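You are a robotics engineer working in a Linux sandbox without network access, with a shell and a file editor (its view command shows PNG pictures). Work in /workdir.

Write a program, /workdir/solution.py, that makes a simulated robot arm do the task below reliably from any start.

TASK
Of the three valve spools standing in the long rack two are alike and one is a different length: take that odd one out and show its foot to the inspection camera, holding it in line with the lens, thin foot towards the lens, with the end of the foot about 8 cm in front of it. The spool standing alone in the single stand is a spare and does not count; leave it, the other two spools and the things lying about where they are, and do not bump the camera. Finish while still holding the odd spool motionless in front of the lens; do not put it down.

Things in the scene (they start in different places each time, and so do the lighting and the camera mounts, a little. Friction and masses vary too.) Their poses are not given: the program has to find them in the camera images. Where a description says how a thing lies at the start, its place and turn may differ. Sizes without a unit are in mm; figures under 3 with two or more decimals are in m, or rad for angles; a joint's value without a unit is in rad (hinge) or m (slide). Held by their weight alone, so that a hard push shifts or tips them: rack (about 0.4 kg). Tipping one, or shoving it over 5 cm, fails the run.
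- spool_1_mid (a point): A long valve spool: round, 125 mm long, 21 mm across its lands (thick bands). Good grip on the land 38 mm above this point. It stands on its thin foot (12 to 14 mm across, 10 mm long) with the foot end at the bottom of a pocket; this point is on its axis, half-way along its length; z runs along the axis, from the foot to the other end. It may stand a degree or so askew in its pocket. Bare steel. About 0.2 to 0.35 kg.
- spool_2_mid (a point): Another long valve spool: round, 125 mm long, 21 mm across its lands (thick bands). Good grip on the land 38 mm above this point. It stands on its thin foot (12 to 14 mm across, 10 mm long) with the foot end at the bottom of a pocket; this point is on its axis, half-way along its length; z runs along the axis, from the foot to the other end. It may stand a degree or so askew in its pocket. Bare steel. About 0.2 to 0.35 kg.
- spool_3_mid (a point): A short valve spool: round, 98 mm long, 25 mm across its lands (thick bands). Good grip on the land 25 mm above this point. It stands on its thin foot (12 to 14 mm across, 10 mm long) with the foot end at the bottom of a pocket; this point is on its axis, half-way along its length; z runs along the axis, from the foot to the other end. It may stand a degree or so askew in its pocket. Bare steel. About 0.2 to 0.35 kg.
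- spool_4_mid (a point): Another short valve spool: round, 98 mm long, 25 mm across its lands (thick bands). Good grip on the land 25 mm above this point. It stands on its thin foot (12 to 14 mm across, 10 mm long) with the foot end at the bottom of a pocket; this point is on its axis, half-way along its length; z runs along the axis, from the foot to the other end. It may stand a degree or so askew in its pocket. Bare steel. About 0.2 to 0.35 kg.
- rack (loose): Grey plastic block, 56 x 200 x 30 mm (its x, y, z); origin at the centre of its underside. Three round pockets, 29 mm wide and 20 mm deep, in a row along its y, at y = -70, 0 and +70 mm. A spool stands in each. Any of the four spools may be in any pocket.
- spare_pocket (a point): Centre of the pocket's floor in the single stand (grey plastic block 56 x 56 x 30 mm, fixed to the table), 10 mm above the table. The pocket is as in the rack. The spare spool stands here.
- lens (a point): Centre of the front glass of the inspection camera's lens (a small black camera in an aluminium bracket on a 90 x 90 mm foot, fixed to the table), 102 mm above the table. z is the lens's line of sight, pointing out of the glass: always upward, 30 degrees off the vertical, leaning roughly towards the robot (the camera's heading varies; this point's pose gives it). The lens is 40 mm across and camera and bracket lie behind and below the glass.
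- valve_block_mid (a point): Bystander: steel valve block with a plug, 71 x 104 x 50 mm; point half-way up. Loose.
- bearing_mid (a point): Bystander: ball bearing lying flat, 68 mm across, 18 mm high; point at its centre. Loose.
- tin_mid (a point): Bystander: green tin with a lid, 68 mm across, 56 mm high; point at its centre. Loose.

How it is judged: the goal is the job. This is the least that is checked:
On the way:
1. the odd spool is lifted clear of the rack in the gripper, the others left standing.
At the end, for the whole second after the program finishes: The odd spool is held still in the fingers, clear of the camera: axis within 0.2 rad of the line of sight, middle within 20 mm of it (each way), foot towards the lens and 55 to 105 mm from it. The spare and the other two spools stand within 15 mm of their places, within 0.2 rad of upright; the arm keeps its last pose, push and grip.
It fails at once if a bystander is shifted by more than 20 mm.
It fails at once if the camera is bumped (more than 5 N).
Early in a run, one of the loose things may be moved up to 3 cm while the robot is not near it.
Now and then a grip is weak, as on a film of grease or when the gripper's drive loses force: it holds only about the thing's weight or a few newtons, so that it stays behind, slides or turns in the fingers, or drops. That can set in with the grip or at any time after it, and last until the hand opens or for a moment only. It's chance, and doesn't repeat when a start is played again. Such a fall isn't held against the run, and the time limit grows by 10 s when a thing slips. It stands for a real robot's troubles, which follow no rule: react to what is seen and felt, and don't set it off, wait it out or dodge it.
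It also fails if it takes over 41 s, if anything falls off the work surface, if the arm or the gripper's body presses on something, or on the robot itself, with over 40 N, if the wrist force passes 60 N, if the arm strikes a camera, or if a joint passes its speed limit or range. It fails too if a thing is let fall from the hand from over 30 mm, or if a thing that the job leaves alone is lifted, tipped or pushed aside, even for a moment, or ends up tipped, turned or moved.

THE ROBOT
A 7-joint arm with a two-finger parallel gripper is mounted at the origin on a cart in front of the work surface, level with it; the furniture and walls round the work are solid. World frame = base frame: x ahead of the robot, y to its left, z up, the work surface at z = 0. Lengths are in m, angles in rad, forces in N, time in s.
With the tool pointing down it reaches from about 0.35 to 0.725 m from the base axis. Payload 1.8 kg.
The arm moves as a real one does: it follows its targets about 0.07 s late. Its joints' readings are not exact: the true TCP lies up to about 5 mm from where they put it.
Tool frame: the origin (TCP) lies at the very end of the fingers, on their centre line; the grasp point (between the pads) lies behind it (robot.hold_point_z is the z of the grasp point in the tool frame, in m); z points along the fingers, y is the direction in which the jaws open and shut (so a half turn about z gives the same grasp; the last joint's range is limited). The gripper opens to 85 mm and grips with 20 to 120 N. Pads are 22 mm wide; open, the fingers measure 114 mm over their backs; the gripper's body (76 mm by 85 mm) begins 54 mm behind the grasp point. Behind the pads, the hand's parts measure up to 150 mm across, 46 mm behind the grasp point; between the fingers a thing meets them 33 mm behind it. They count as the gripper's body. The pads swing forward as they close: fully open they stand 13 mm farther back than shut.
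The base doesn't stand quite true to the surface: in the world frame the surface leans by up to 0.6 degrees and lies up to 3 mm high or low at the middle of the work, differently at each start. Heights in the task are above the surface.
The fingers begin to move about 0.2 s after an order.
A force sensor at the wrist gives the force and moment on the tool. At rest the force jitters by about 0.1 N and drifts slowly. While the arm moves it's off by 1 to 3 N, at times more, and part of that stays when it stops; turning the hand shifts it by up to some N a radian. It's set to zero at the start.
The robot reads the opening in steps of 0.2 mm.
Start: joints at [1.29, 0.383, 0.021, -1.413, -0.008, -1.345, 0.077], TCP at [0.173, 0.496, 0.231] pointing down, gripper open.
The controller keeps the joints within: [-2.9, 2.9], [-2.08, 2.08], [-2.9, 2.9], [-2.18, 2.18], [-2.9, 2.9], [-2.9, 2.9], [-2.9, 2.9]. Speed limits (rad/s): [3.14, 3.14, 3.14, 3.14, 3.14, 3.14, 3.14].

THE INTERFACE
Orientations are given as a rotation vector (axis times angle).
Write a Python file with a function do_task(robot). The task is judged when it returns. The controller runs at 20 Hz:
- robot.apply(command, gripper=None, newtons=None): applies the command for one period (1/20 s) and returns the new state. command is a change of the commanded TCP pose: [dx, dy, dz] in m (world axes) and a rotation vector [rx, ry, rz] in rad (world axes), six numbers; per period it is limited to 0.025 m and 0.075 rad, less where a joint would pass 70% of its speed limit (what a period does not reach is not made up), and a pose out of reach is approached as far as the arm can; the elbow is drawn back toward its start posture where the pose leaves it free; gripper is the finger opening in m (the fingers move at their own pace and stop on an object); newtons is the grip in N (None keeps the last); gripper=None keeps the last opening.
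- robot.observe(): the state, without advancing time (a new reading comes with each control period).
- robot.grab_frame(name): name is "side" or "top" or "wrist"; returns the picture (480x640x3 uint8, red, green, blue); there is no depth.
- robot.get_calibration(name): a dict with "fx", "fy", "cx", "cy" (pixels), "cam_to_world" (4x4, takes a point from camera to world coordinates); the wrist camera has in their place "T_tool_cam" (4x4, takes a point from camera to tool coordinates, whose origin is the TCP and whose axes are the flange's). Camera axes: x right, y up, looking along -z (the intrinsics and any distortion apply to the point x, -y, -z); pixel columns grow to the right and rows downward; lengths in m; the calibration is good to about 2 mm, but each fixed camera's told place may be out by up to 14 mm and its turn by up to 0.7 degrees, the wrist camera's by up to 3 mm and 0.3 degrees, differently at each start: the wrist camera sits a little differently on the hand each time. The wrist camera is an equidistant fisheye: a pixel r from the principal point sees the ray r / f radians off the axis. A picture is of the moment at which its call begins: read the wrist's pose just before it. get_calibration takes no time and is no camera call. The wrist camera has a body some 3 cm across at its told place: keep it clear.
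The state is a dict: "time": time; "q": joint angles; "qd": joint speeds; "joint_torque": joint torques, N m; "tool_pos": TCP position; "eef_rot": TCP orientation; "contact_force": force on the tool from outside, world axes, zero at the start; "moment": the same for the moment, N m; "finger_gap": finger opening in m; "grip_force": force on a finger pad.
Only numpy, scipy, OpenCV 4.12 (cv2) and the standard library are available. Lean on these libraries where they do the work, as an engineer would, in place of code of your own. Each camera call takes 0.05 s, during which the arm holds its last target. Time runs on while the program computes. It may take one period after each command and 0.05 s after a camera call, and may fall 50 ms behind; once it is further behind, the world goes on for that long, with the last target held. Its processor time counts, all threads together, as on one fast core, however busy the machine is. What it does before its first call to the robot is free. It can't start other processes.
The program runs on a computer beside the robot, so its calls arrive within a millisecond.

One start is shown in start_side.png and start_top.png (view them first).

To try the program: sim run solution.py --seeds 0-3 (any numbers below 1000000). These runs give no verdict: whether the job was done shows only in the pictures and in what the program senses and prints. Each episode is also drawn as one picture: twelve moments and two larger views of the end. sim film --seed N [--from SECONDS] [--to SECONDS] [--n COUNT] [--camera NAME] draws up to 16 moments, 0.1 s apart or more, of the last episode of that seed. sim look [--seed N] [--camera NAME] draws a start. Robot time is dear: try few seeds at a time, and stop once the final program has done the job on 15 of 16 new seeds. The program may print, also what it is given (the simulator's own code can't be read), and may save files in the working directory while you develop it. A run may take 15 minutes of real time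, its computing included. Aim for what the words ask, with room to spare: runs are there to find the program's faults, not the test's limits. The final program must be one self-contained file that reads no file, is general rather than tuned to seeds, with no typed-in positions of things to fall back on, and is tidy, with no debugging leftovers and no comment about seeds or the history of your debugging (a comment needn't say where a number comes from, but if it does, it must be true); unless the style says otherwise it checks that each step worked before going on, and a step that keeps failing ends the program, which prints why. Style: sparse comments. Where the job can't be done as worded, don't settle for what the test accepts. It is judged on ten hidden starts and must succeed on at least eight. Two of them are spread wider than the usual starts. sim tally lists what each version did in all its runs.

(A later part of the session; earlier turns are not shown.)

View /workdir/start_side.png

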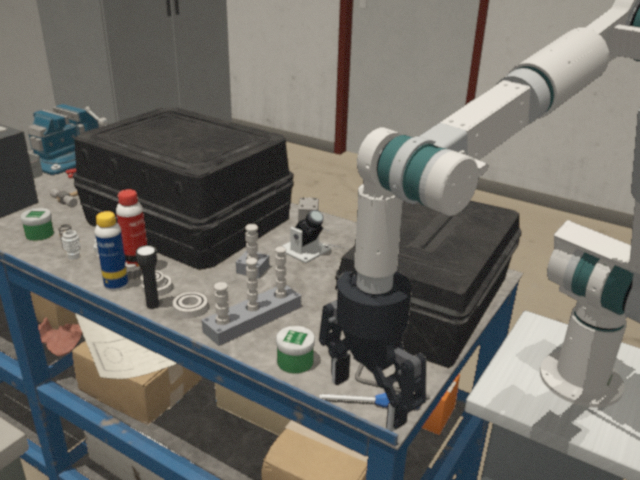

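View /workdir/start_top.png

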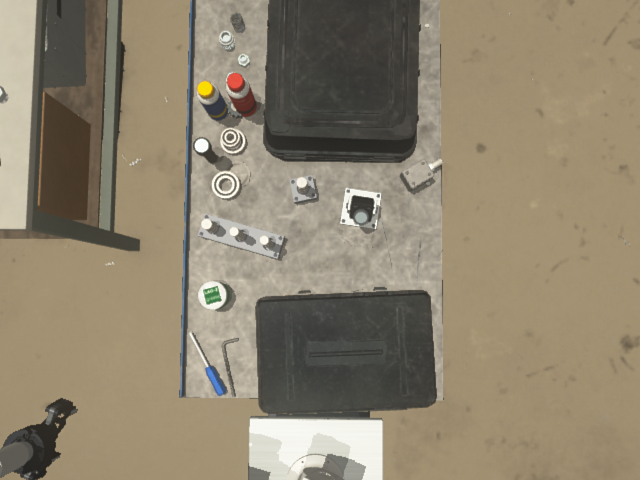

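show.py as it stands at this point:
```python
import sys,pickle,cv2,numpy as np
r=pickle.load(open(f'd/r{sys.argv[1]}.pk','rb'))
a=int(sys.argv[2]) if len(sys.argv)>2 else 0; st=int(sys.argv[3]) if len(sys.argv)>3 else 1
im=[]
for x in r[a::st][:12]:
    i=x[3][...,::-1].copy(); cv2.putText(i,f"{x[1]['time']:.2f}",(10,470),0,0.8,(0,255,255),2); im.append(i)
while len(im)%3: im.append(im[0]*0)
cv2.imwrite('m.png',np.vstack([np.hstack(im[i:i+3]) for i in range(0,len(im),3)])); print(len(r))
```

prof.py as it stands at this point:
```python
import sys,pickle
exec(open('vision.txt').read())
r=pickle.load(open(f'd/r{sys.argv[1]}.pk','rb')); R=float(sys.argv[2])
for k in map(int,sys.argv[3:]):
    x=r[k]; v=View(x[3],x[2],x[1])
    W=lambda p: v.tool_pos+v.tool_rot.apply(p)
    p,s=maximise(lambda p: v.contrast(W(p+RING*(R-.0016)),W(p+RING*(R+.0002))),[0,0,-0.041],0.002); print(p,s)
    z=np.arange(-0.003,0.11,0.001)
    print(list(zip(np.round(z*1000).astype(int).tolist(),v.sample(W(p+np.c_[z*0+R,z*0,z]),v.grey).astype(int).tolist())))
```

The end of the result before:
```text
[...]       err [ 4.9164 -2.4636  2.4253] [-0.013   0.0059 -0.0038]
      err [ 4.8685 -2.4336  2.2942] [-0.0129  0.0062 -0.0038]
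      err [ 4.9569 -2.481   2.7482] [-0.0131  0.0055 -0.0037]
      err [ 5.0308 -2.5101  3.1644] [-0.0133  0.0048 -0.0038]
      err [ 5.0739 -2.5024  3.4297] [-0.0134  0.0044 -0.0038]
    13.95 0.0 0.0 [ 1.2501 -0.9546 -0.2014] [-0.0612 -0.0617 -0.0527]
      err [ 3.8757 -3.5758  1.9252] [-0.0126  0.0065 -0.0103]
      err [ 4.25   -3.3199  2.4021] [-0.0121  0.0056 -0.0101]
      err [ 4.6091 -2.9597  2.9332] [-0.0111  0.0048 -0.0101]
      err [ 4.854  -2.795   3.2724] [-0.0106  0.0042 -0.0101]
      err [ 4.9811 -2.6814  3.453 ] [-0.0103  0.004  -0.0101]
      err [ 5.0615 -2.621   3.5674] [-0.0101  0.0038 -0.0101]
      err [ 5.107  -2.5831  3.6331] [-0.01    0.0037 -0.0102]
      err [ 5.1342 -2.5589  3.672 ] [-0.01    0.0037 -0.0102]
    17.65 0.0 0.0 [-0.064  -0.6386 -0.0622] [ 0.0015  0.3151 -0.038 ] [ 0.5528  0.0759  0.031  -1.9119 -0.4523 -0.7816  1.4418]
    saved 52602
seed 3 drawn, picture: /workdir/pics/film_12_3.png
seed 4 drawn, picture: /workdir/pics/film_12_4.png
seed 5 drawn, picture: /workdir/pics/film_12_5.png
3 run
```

```bash
cd /workdir; python3 show.py 52602 0; cp m.png m2.png;  python3 show.py 81880 0; cp m.png m3.png; python3 show.py 39433 5
```

View /workdir/m.png

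View /workdir/m2.png

View /workdir/m3.png

```text
16
4
16
```

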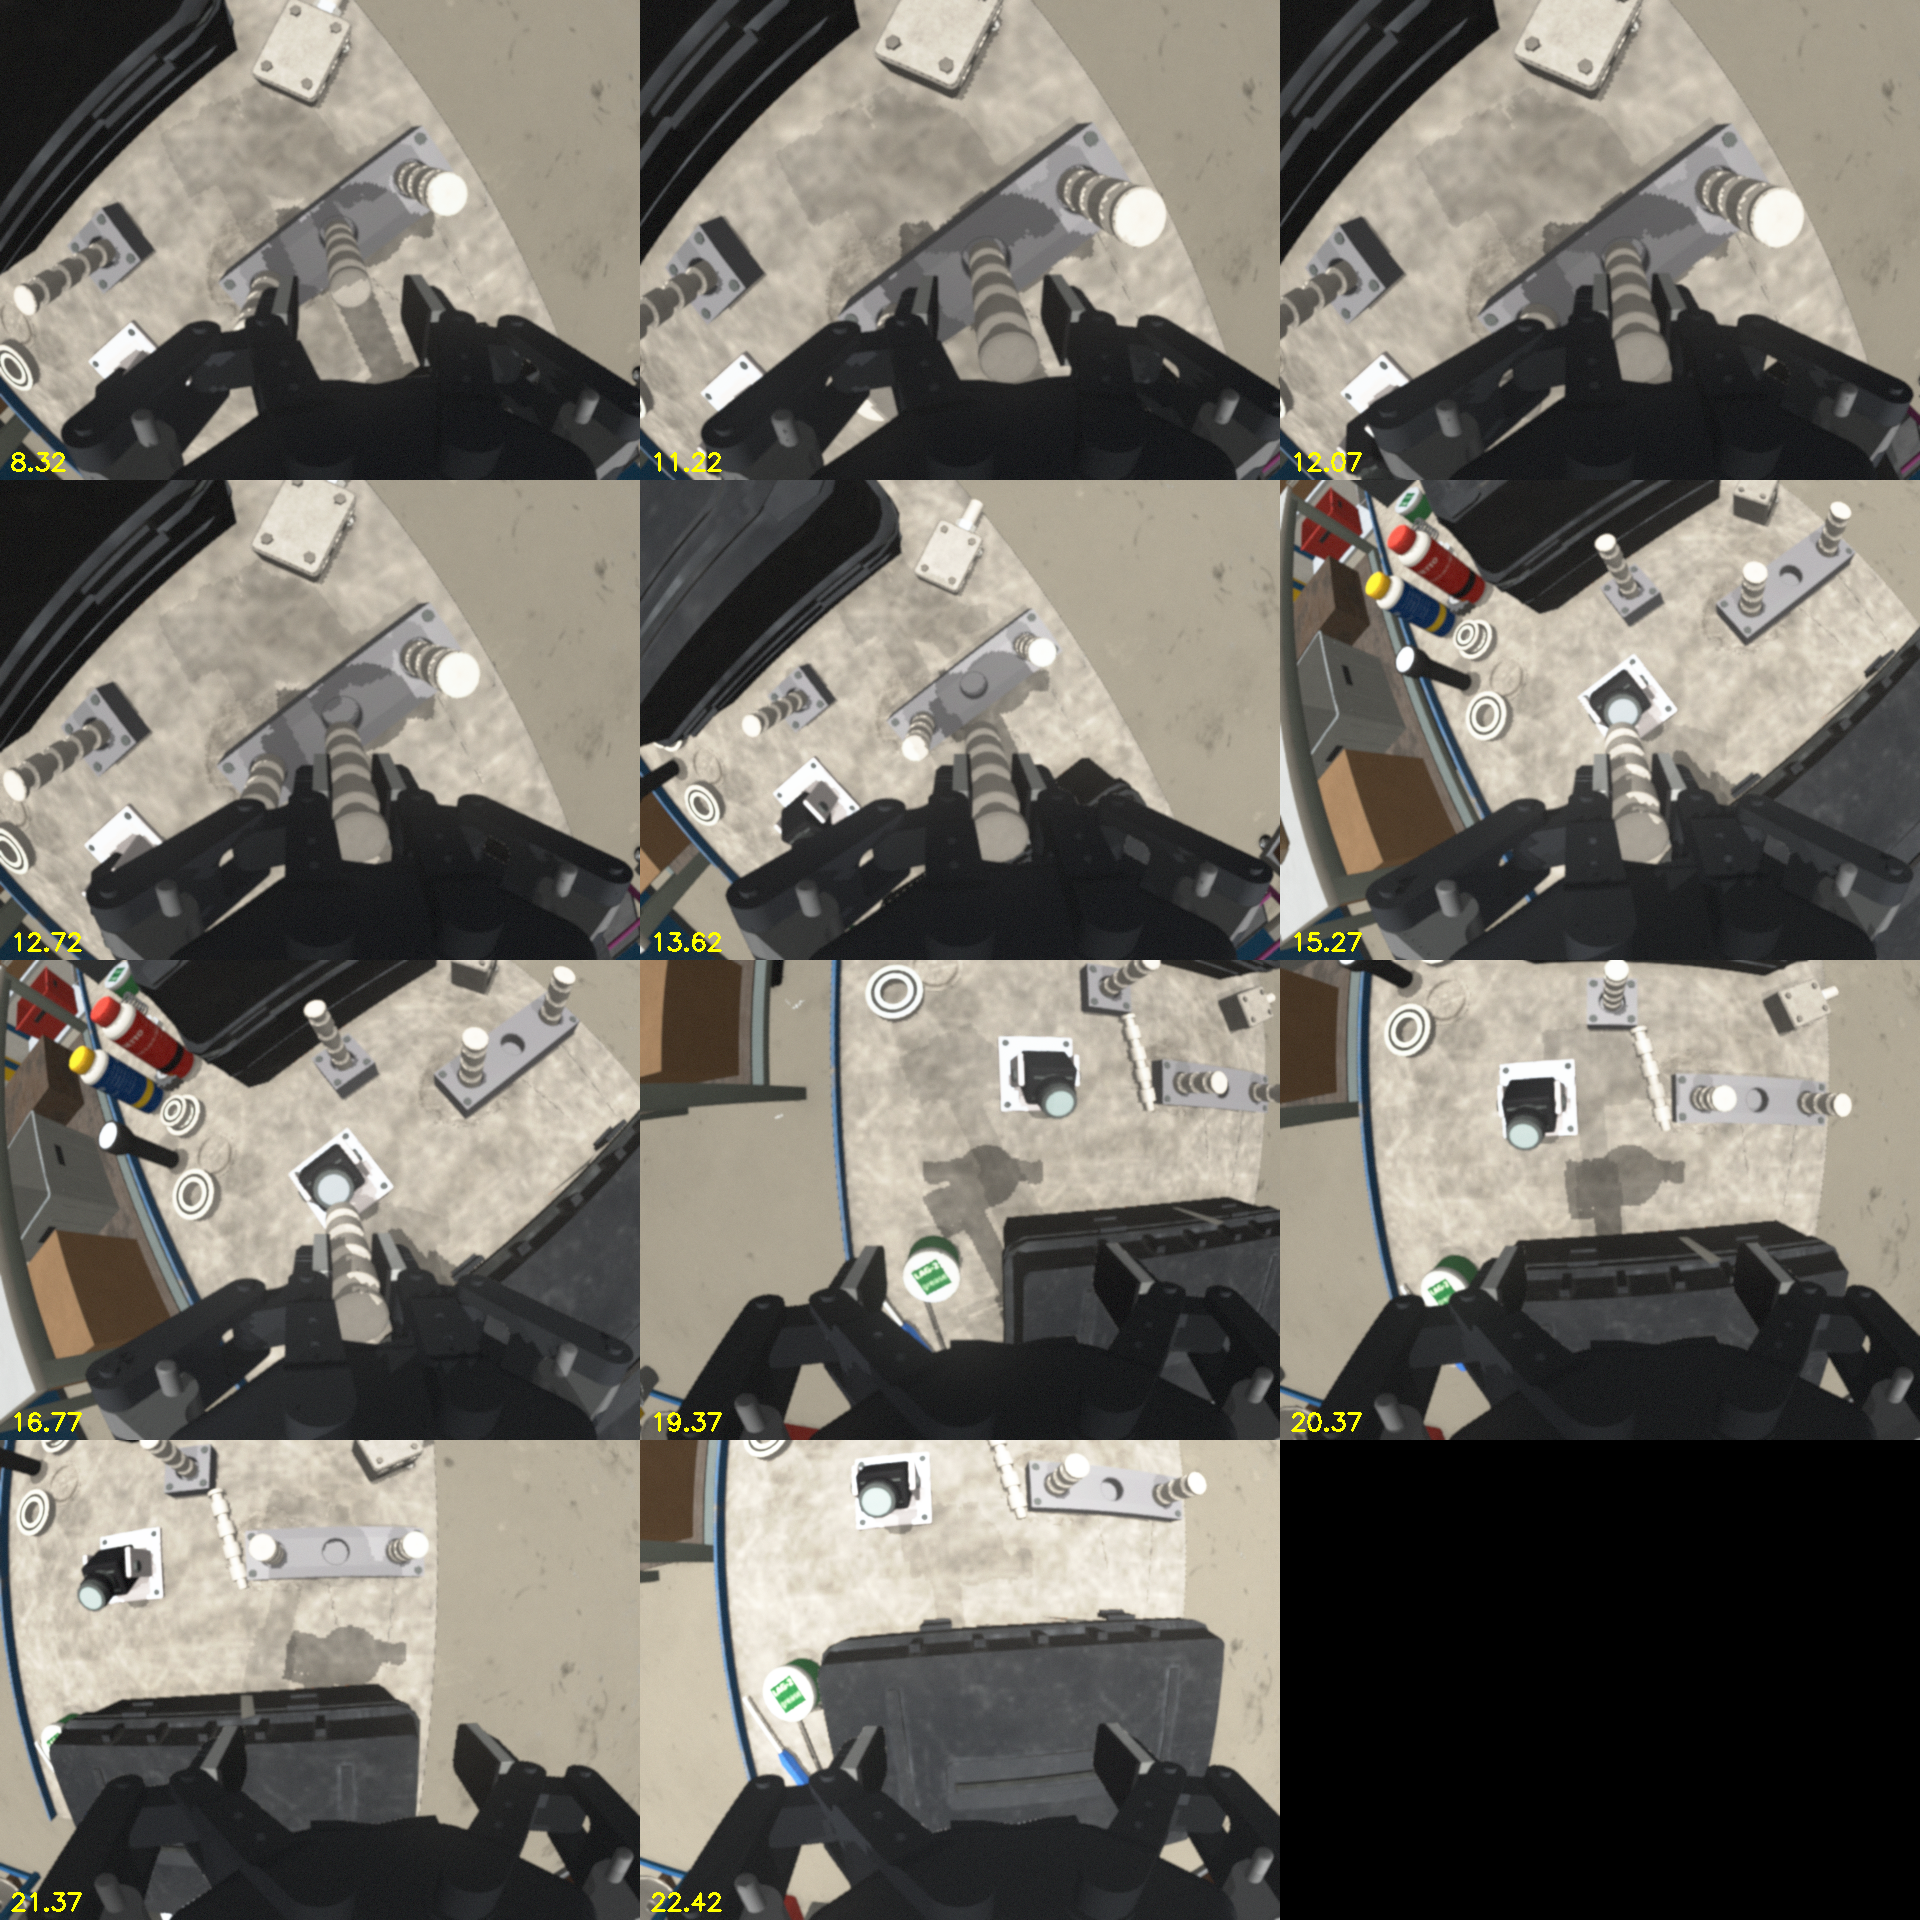

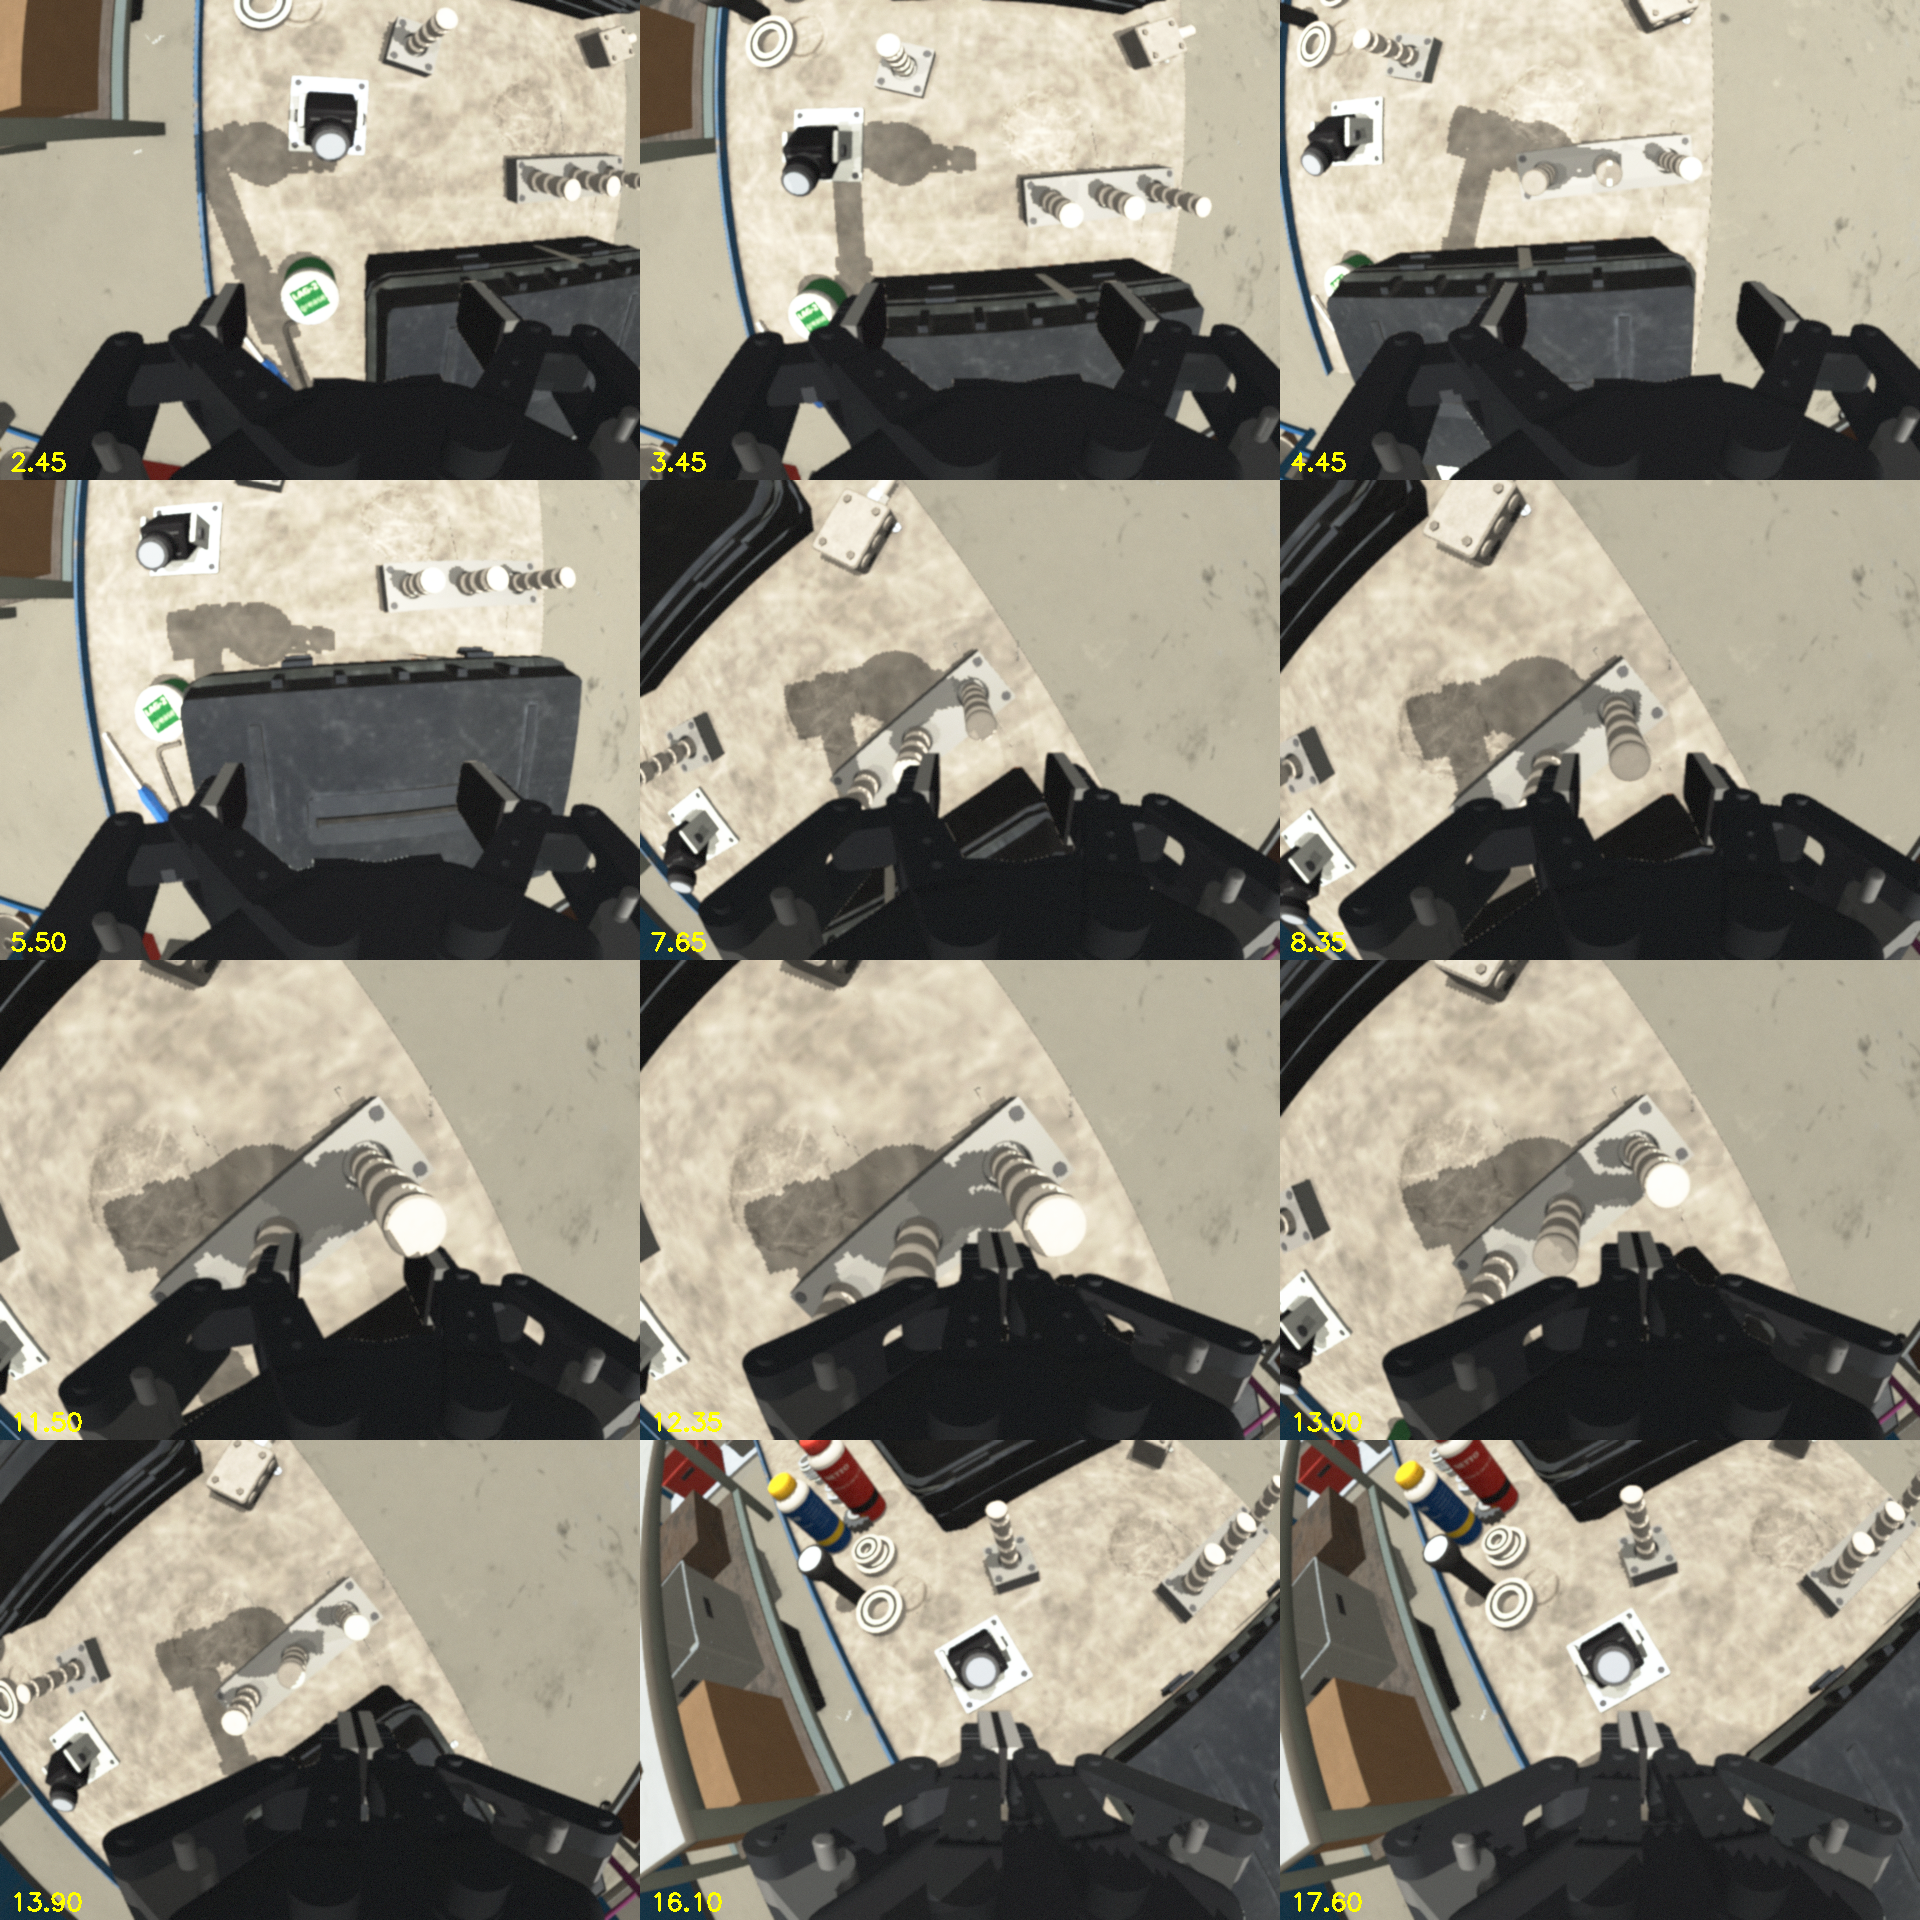

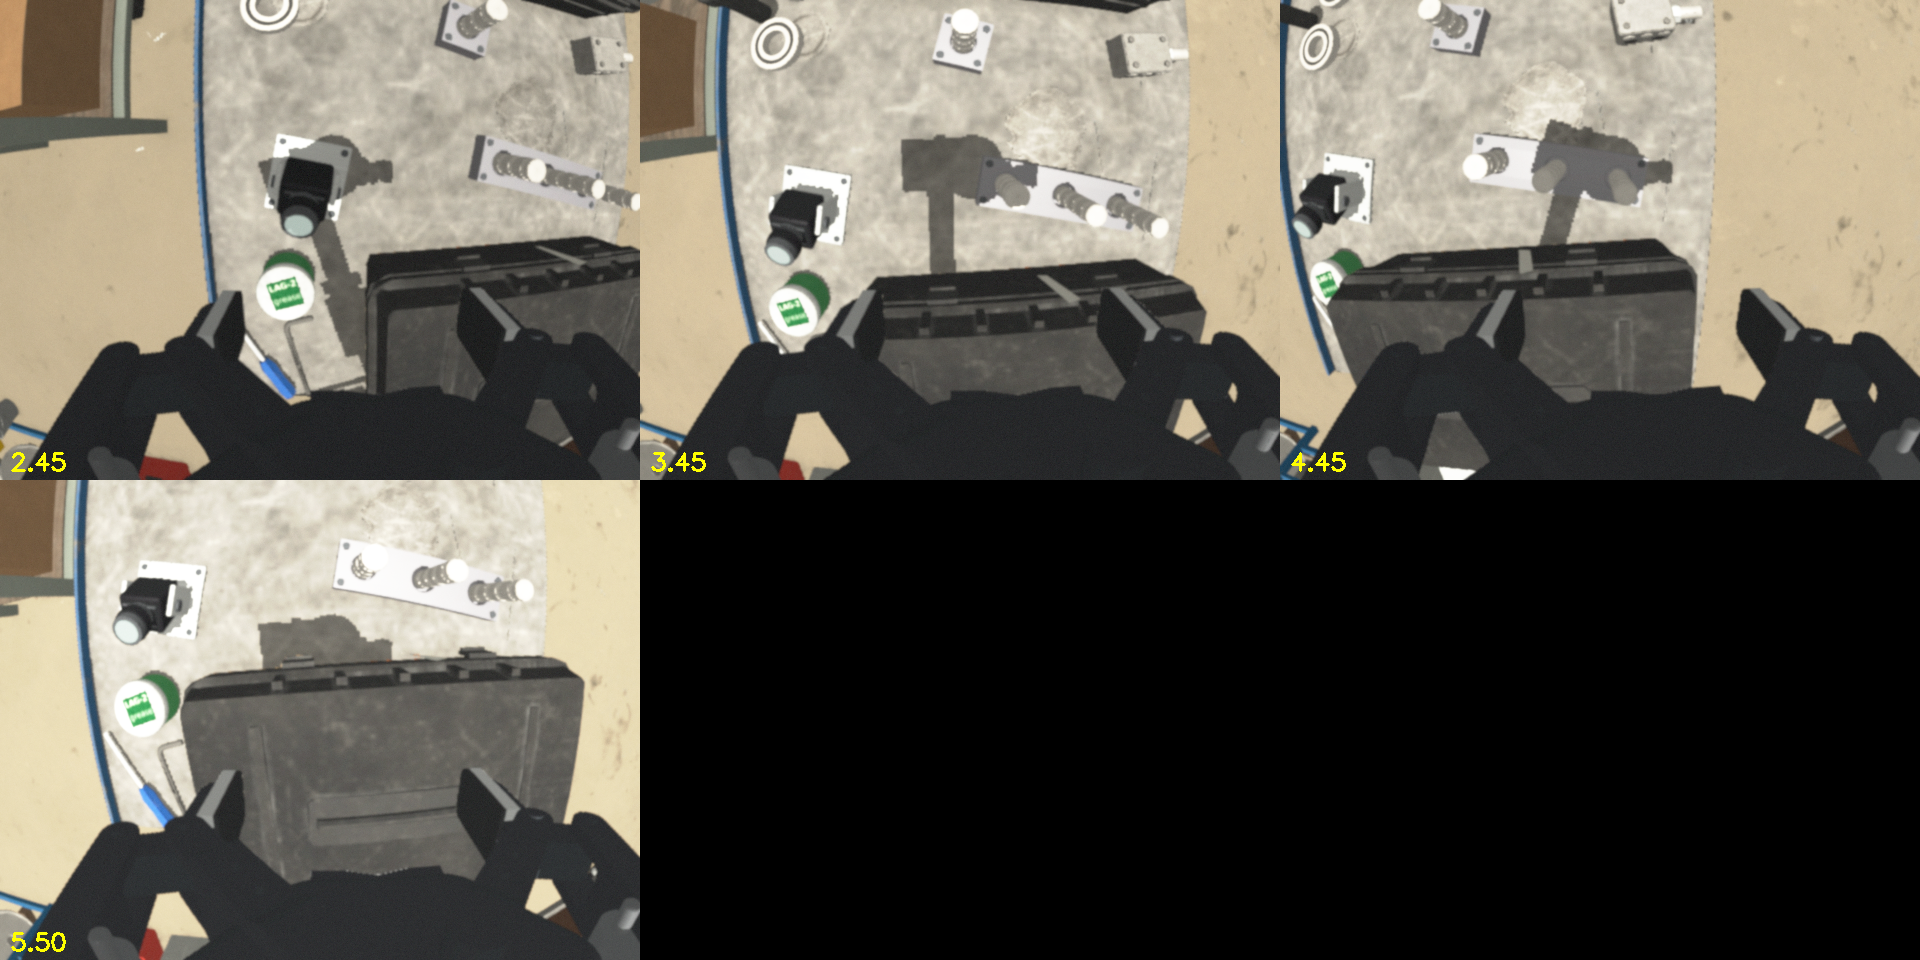

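```bash
cd /workdir; cat > t.py <<'E'
import sys,pickle
exec(open('vision.txt').read())
np.set_printoptions(precision=4,suppress=True,linewidth=150)
L=lambda k:[View(x[3],x[2],x[1]) for x in pickle.load(open(f'd/r{k}.pk','rb'))]
vs=L(81880)
for v in vs: print(v.bench,glass_candidates(v))
vs=L(39433)
a=vs[13].at_height(np.array([360,66.]),.0105); b=vs[13].at_height(np.array([387,169.]),.0105); print(a,b,np.linalg.norm(a-b))
d=unit(b-a); n=np.cross(d,UP)
g=grid(np.arange(-.02,.02,.0001),np.arange(-.01,.14,.0001))
im=[vs[k].sample(a+g[...,:1]*n+g[...,1:]*d,vs[k].grey) for k in (12,13,14)]
im=np.clip((np.vstack(im)-120)*1.9,0,255).astype('u1')
for i in range(15): cv2.line(im,(i*100,0),(i*100,30),0,2)
cv2.imwrite('m.png',im)
for k,R,top in ((39433,.0105,[0.6056,-0.1727,0.1357]),(52602,.0105,[0.5438,-0.2378,0.132]),(6470,.0125,[0.5091,0.1684,0.1071])):
  vs=L(k)
  for v in (vs[1],vs[3]):
    top_,s=maximise(lambda p:disc_score(v,np.r_[p,top[2]],R),top[:2],.001); top_=np.r_[top_,top[2]]
    u=unit((v.origin-top_)*[1,1,0]); z=np.arange(-.004,.11,.0005)
    p=v.sample(top_+u*R-z[:,None]*UP); dp=-np.gradient(p)
    print(k,[(round(z[i]*1000,1).item(),round(float(dp[i]),3)) for i in range(1,len(z)-1) if dp[i]==dp[max(0,i-8):i+9].max() and dp[i]>.01])
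E
python3 t.py; python3 prof.py 39433 0.0105 6 9
```

View /workdir/m.png

```text
186.18187 []
200.1019 []
196.83641 []
222.51645 []
[ 0.6865 -0.0352  0.0105] [ 0.5646 -0.0679  0.0105] 0.12626880257001902
39433 [(1.5, 0.065), (17.5, 0.034), (44.5, 0.033), (71.0, 0.041), (99.0, 0.031)]
39433 [(1.5, 0.062), (16.5, 0.043), (44.0, 0.045), (71.0, 0.035), (98.5, 0.033)]
52602 [(0.5, 0.08), (16.0, 0.047), (43.5, 0.041), (71.5, 0.038), (98.5, 0.035)]
52602 [(2.0, 0.086), (16.0, 0.054), (43.0, 0.045), (70.5, 0.038), (98.0, 0.037)]
6470 [(0.0, 0.047), (16.0, 0.022), (43.5, 0.019), (70.0, 0.018)]
6470 [(-0.5, 0.04), (17.5, 0.023), (42.5, 0.021), (71.0, 0.019)]
[ 0.00881564 -0.0043812  -0.04808492] 0.1508556306362152
[(-3, 100), (-2, 96), (-1, 96), (0, 95), (1, 96), (2, 95), (3, 94), (4, 94), (5, 95), (6, 94), (7, 99), (8, 113), (9, 133), (10, 145), (11, 147), (12, 146), (13, 144), (14, 137), (15, 123), (16, 106), (17, 98), (18, 94), (19, 93), (20, 92), (21, 92), (22, 92), (23, 93), (24, 95), (25, 100), (26, 111), (27, 127), (28, 140), (29, 147), (30, 149), (31, 149), (32, 147), (33, 142), (34, 133), (35, 120), (36, 108), (37, 100), (38, 97), (39, 96), (40, 96), (41, 95), (42, 94), (43, 95), (44, 99), (45, 109), (46, 123), (47, 136), (48, 145), (49, 149), (50, 150), (51, 148), (52, 144), (53, 137), (54, 125), (55, 114), (56, 103), (57, 97), (58, 95), (59, 93), (60, 93), (61, 93), (62, 93), (63, 93), (64, 93), (65, 94), (66, 94), (67, 93), (68, 93), (69, 91), (70, 89), (71, 88), (72, 88), (73, 90), (74, 92), (75, 93), (76, 94), (77, 94), (78, 95), (79, 95), (80, 95), (81, 95), (82, 94), (83, 95), (84, 95), (85, 95), (86, 95), (87, 95), (88, 94), (89, 94), (90, 94), (91, 94), (92, 94), (93, 94), (94, 94), (95, 94), (96, 94), (97, 94), (98, 94), (99, 94), (100, 94), (101, 93), (102, 94), (103, 94), (104, 94), (105, 94), (106, 94), (107, 94), (108, 94), (109, 94)]
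[-0.0053396   0.00011091 -0.03776685] 0.897343635559082
[(-3, 150), (-2, 144), (-1, 132), (0, 113), (1, 104), (2, 103), (3, 105), (4, 115), (5, 135), (6, 154), (7, 162), (8, 164), (9, 165), (10, 166), (11, 165), (12, 158), (13, 144), (14, 127), (15, 112), (16, 106), (17, 105), (18, 105), (19, 105), (20, 104), (21, 105), (22, 105), (23, 105), (24, 105), (25, 104), (26, 105), (27, 109), (28, 120), (29, 133), (30, 146), (31, 155), (32, 160), (33, 162), (34, 161), (35, 160), (36, 157), (37, 151), (38, 142), (39, 130), (40, 118), (41, 108), (42, 104), (43, 102), (44, 102), (45, 102), (46, 102), (47, 102), (48, 103), (49, 104), (50, 105), (51, 109), (52, 116), (53, 127), (54, 140), (55, 150), (56, 156), (57, 159), (58, 160), (59, 160), (60, 159), (61, 157), (62, 153), (63, 145), (64, 136), (65, 126), (66, 117), (67, 111), (68, 107), (69, 105), (70, 105), (71, 105), (72, 105), (73, 104), (74, 103), (75, 105), (76, 110), (77, 117), (78, 128), (79, 138), (80, 147), (81, 154), (82, 158), (83, 160), (84, 160), (85, 158), (86, 155), (87, 150), (88, 144), (89, 136), (90, 128), (91, 119), (92, 113), (93, 107), (94, 105), (95, 103), (96, 103), (97, 104), (98, 105), (99, 106), (100, 108), (101, 110), (102, 113), (103, 116), (104, 119), (105, 122), (106, 124), (107, 126), (108, 126), (109, 126)]
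```

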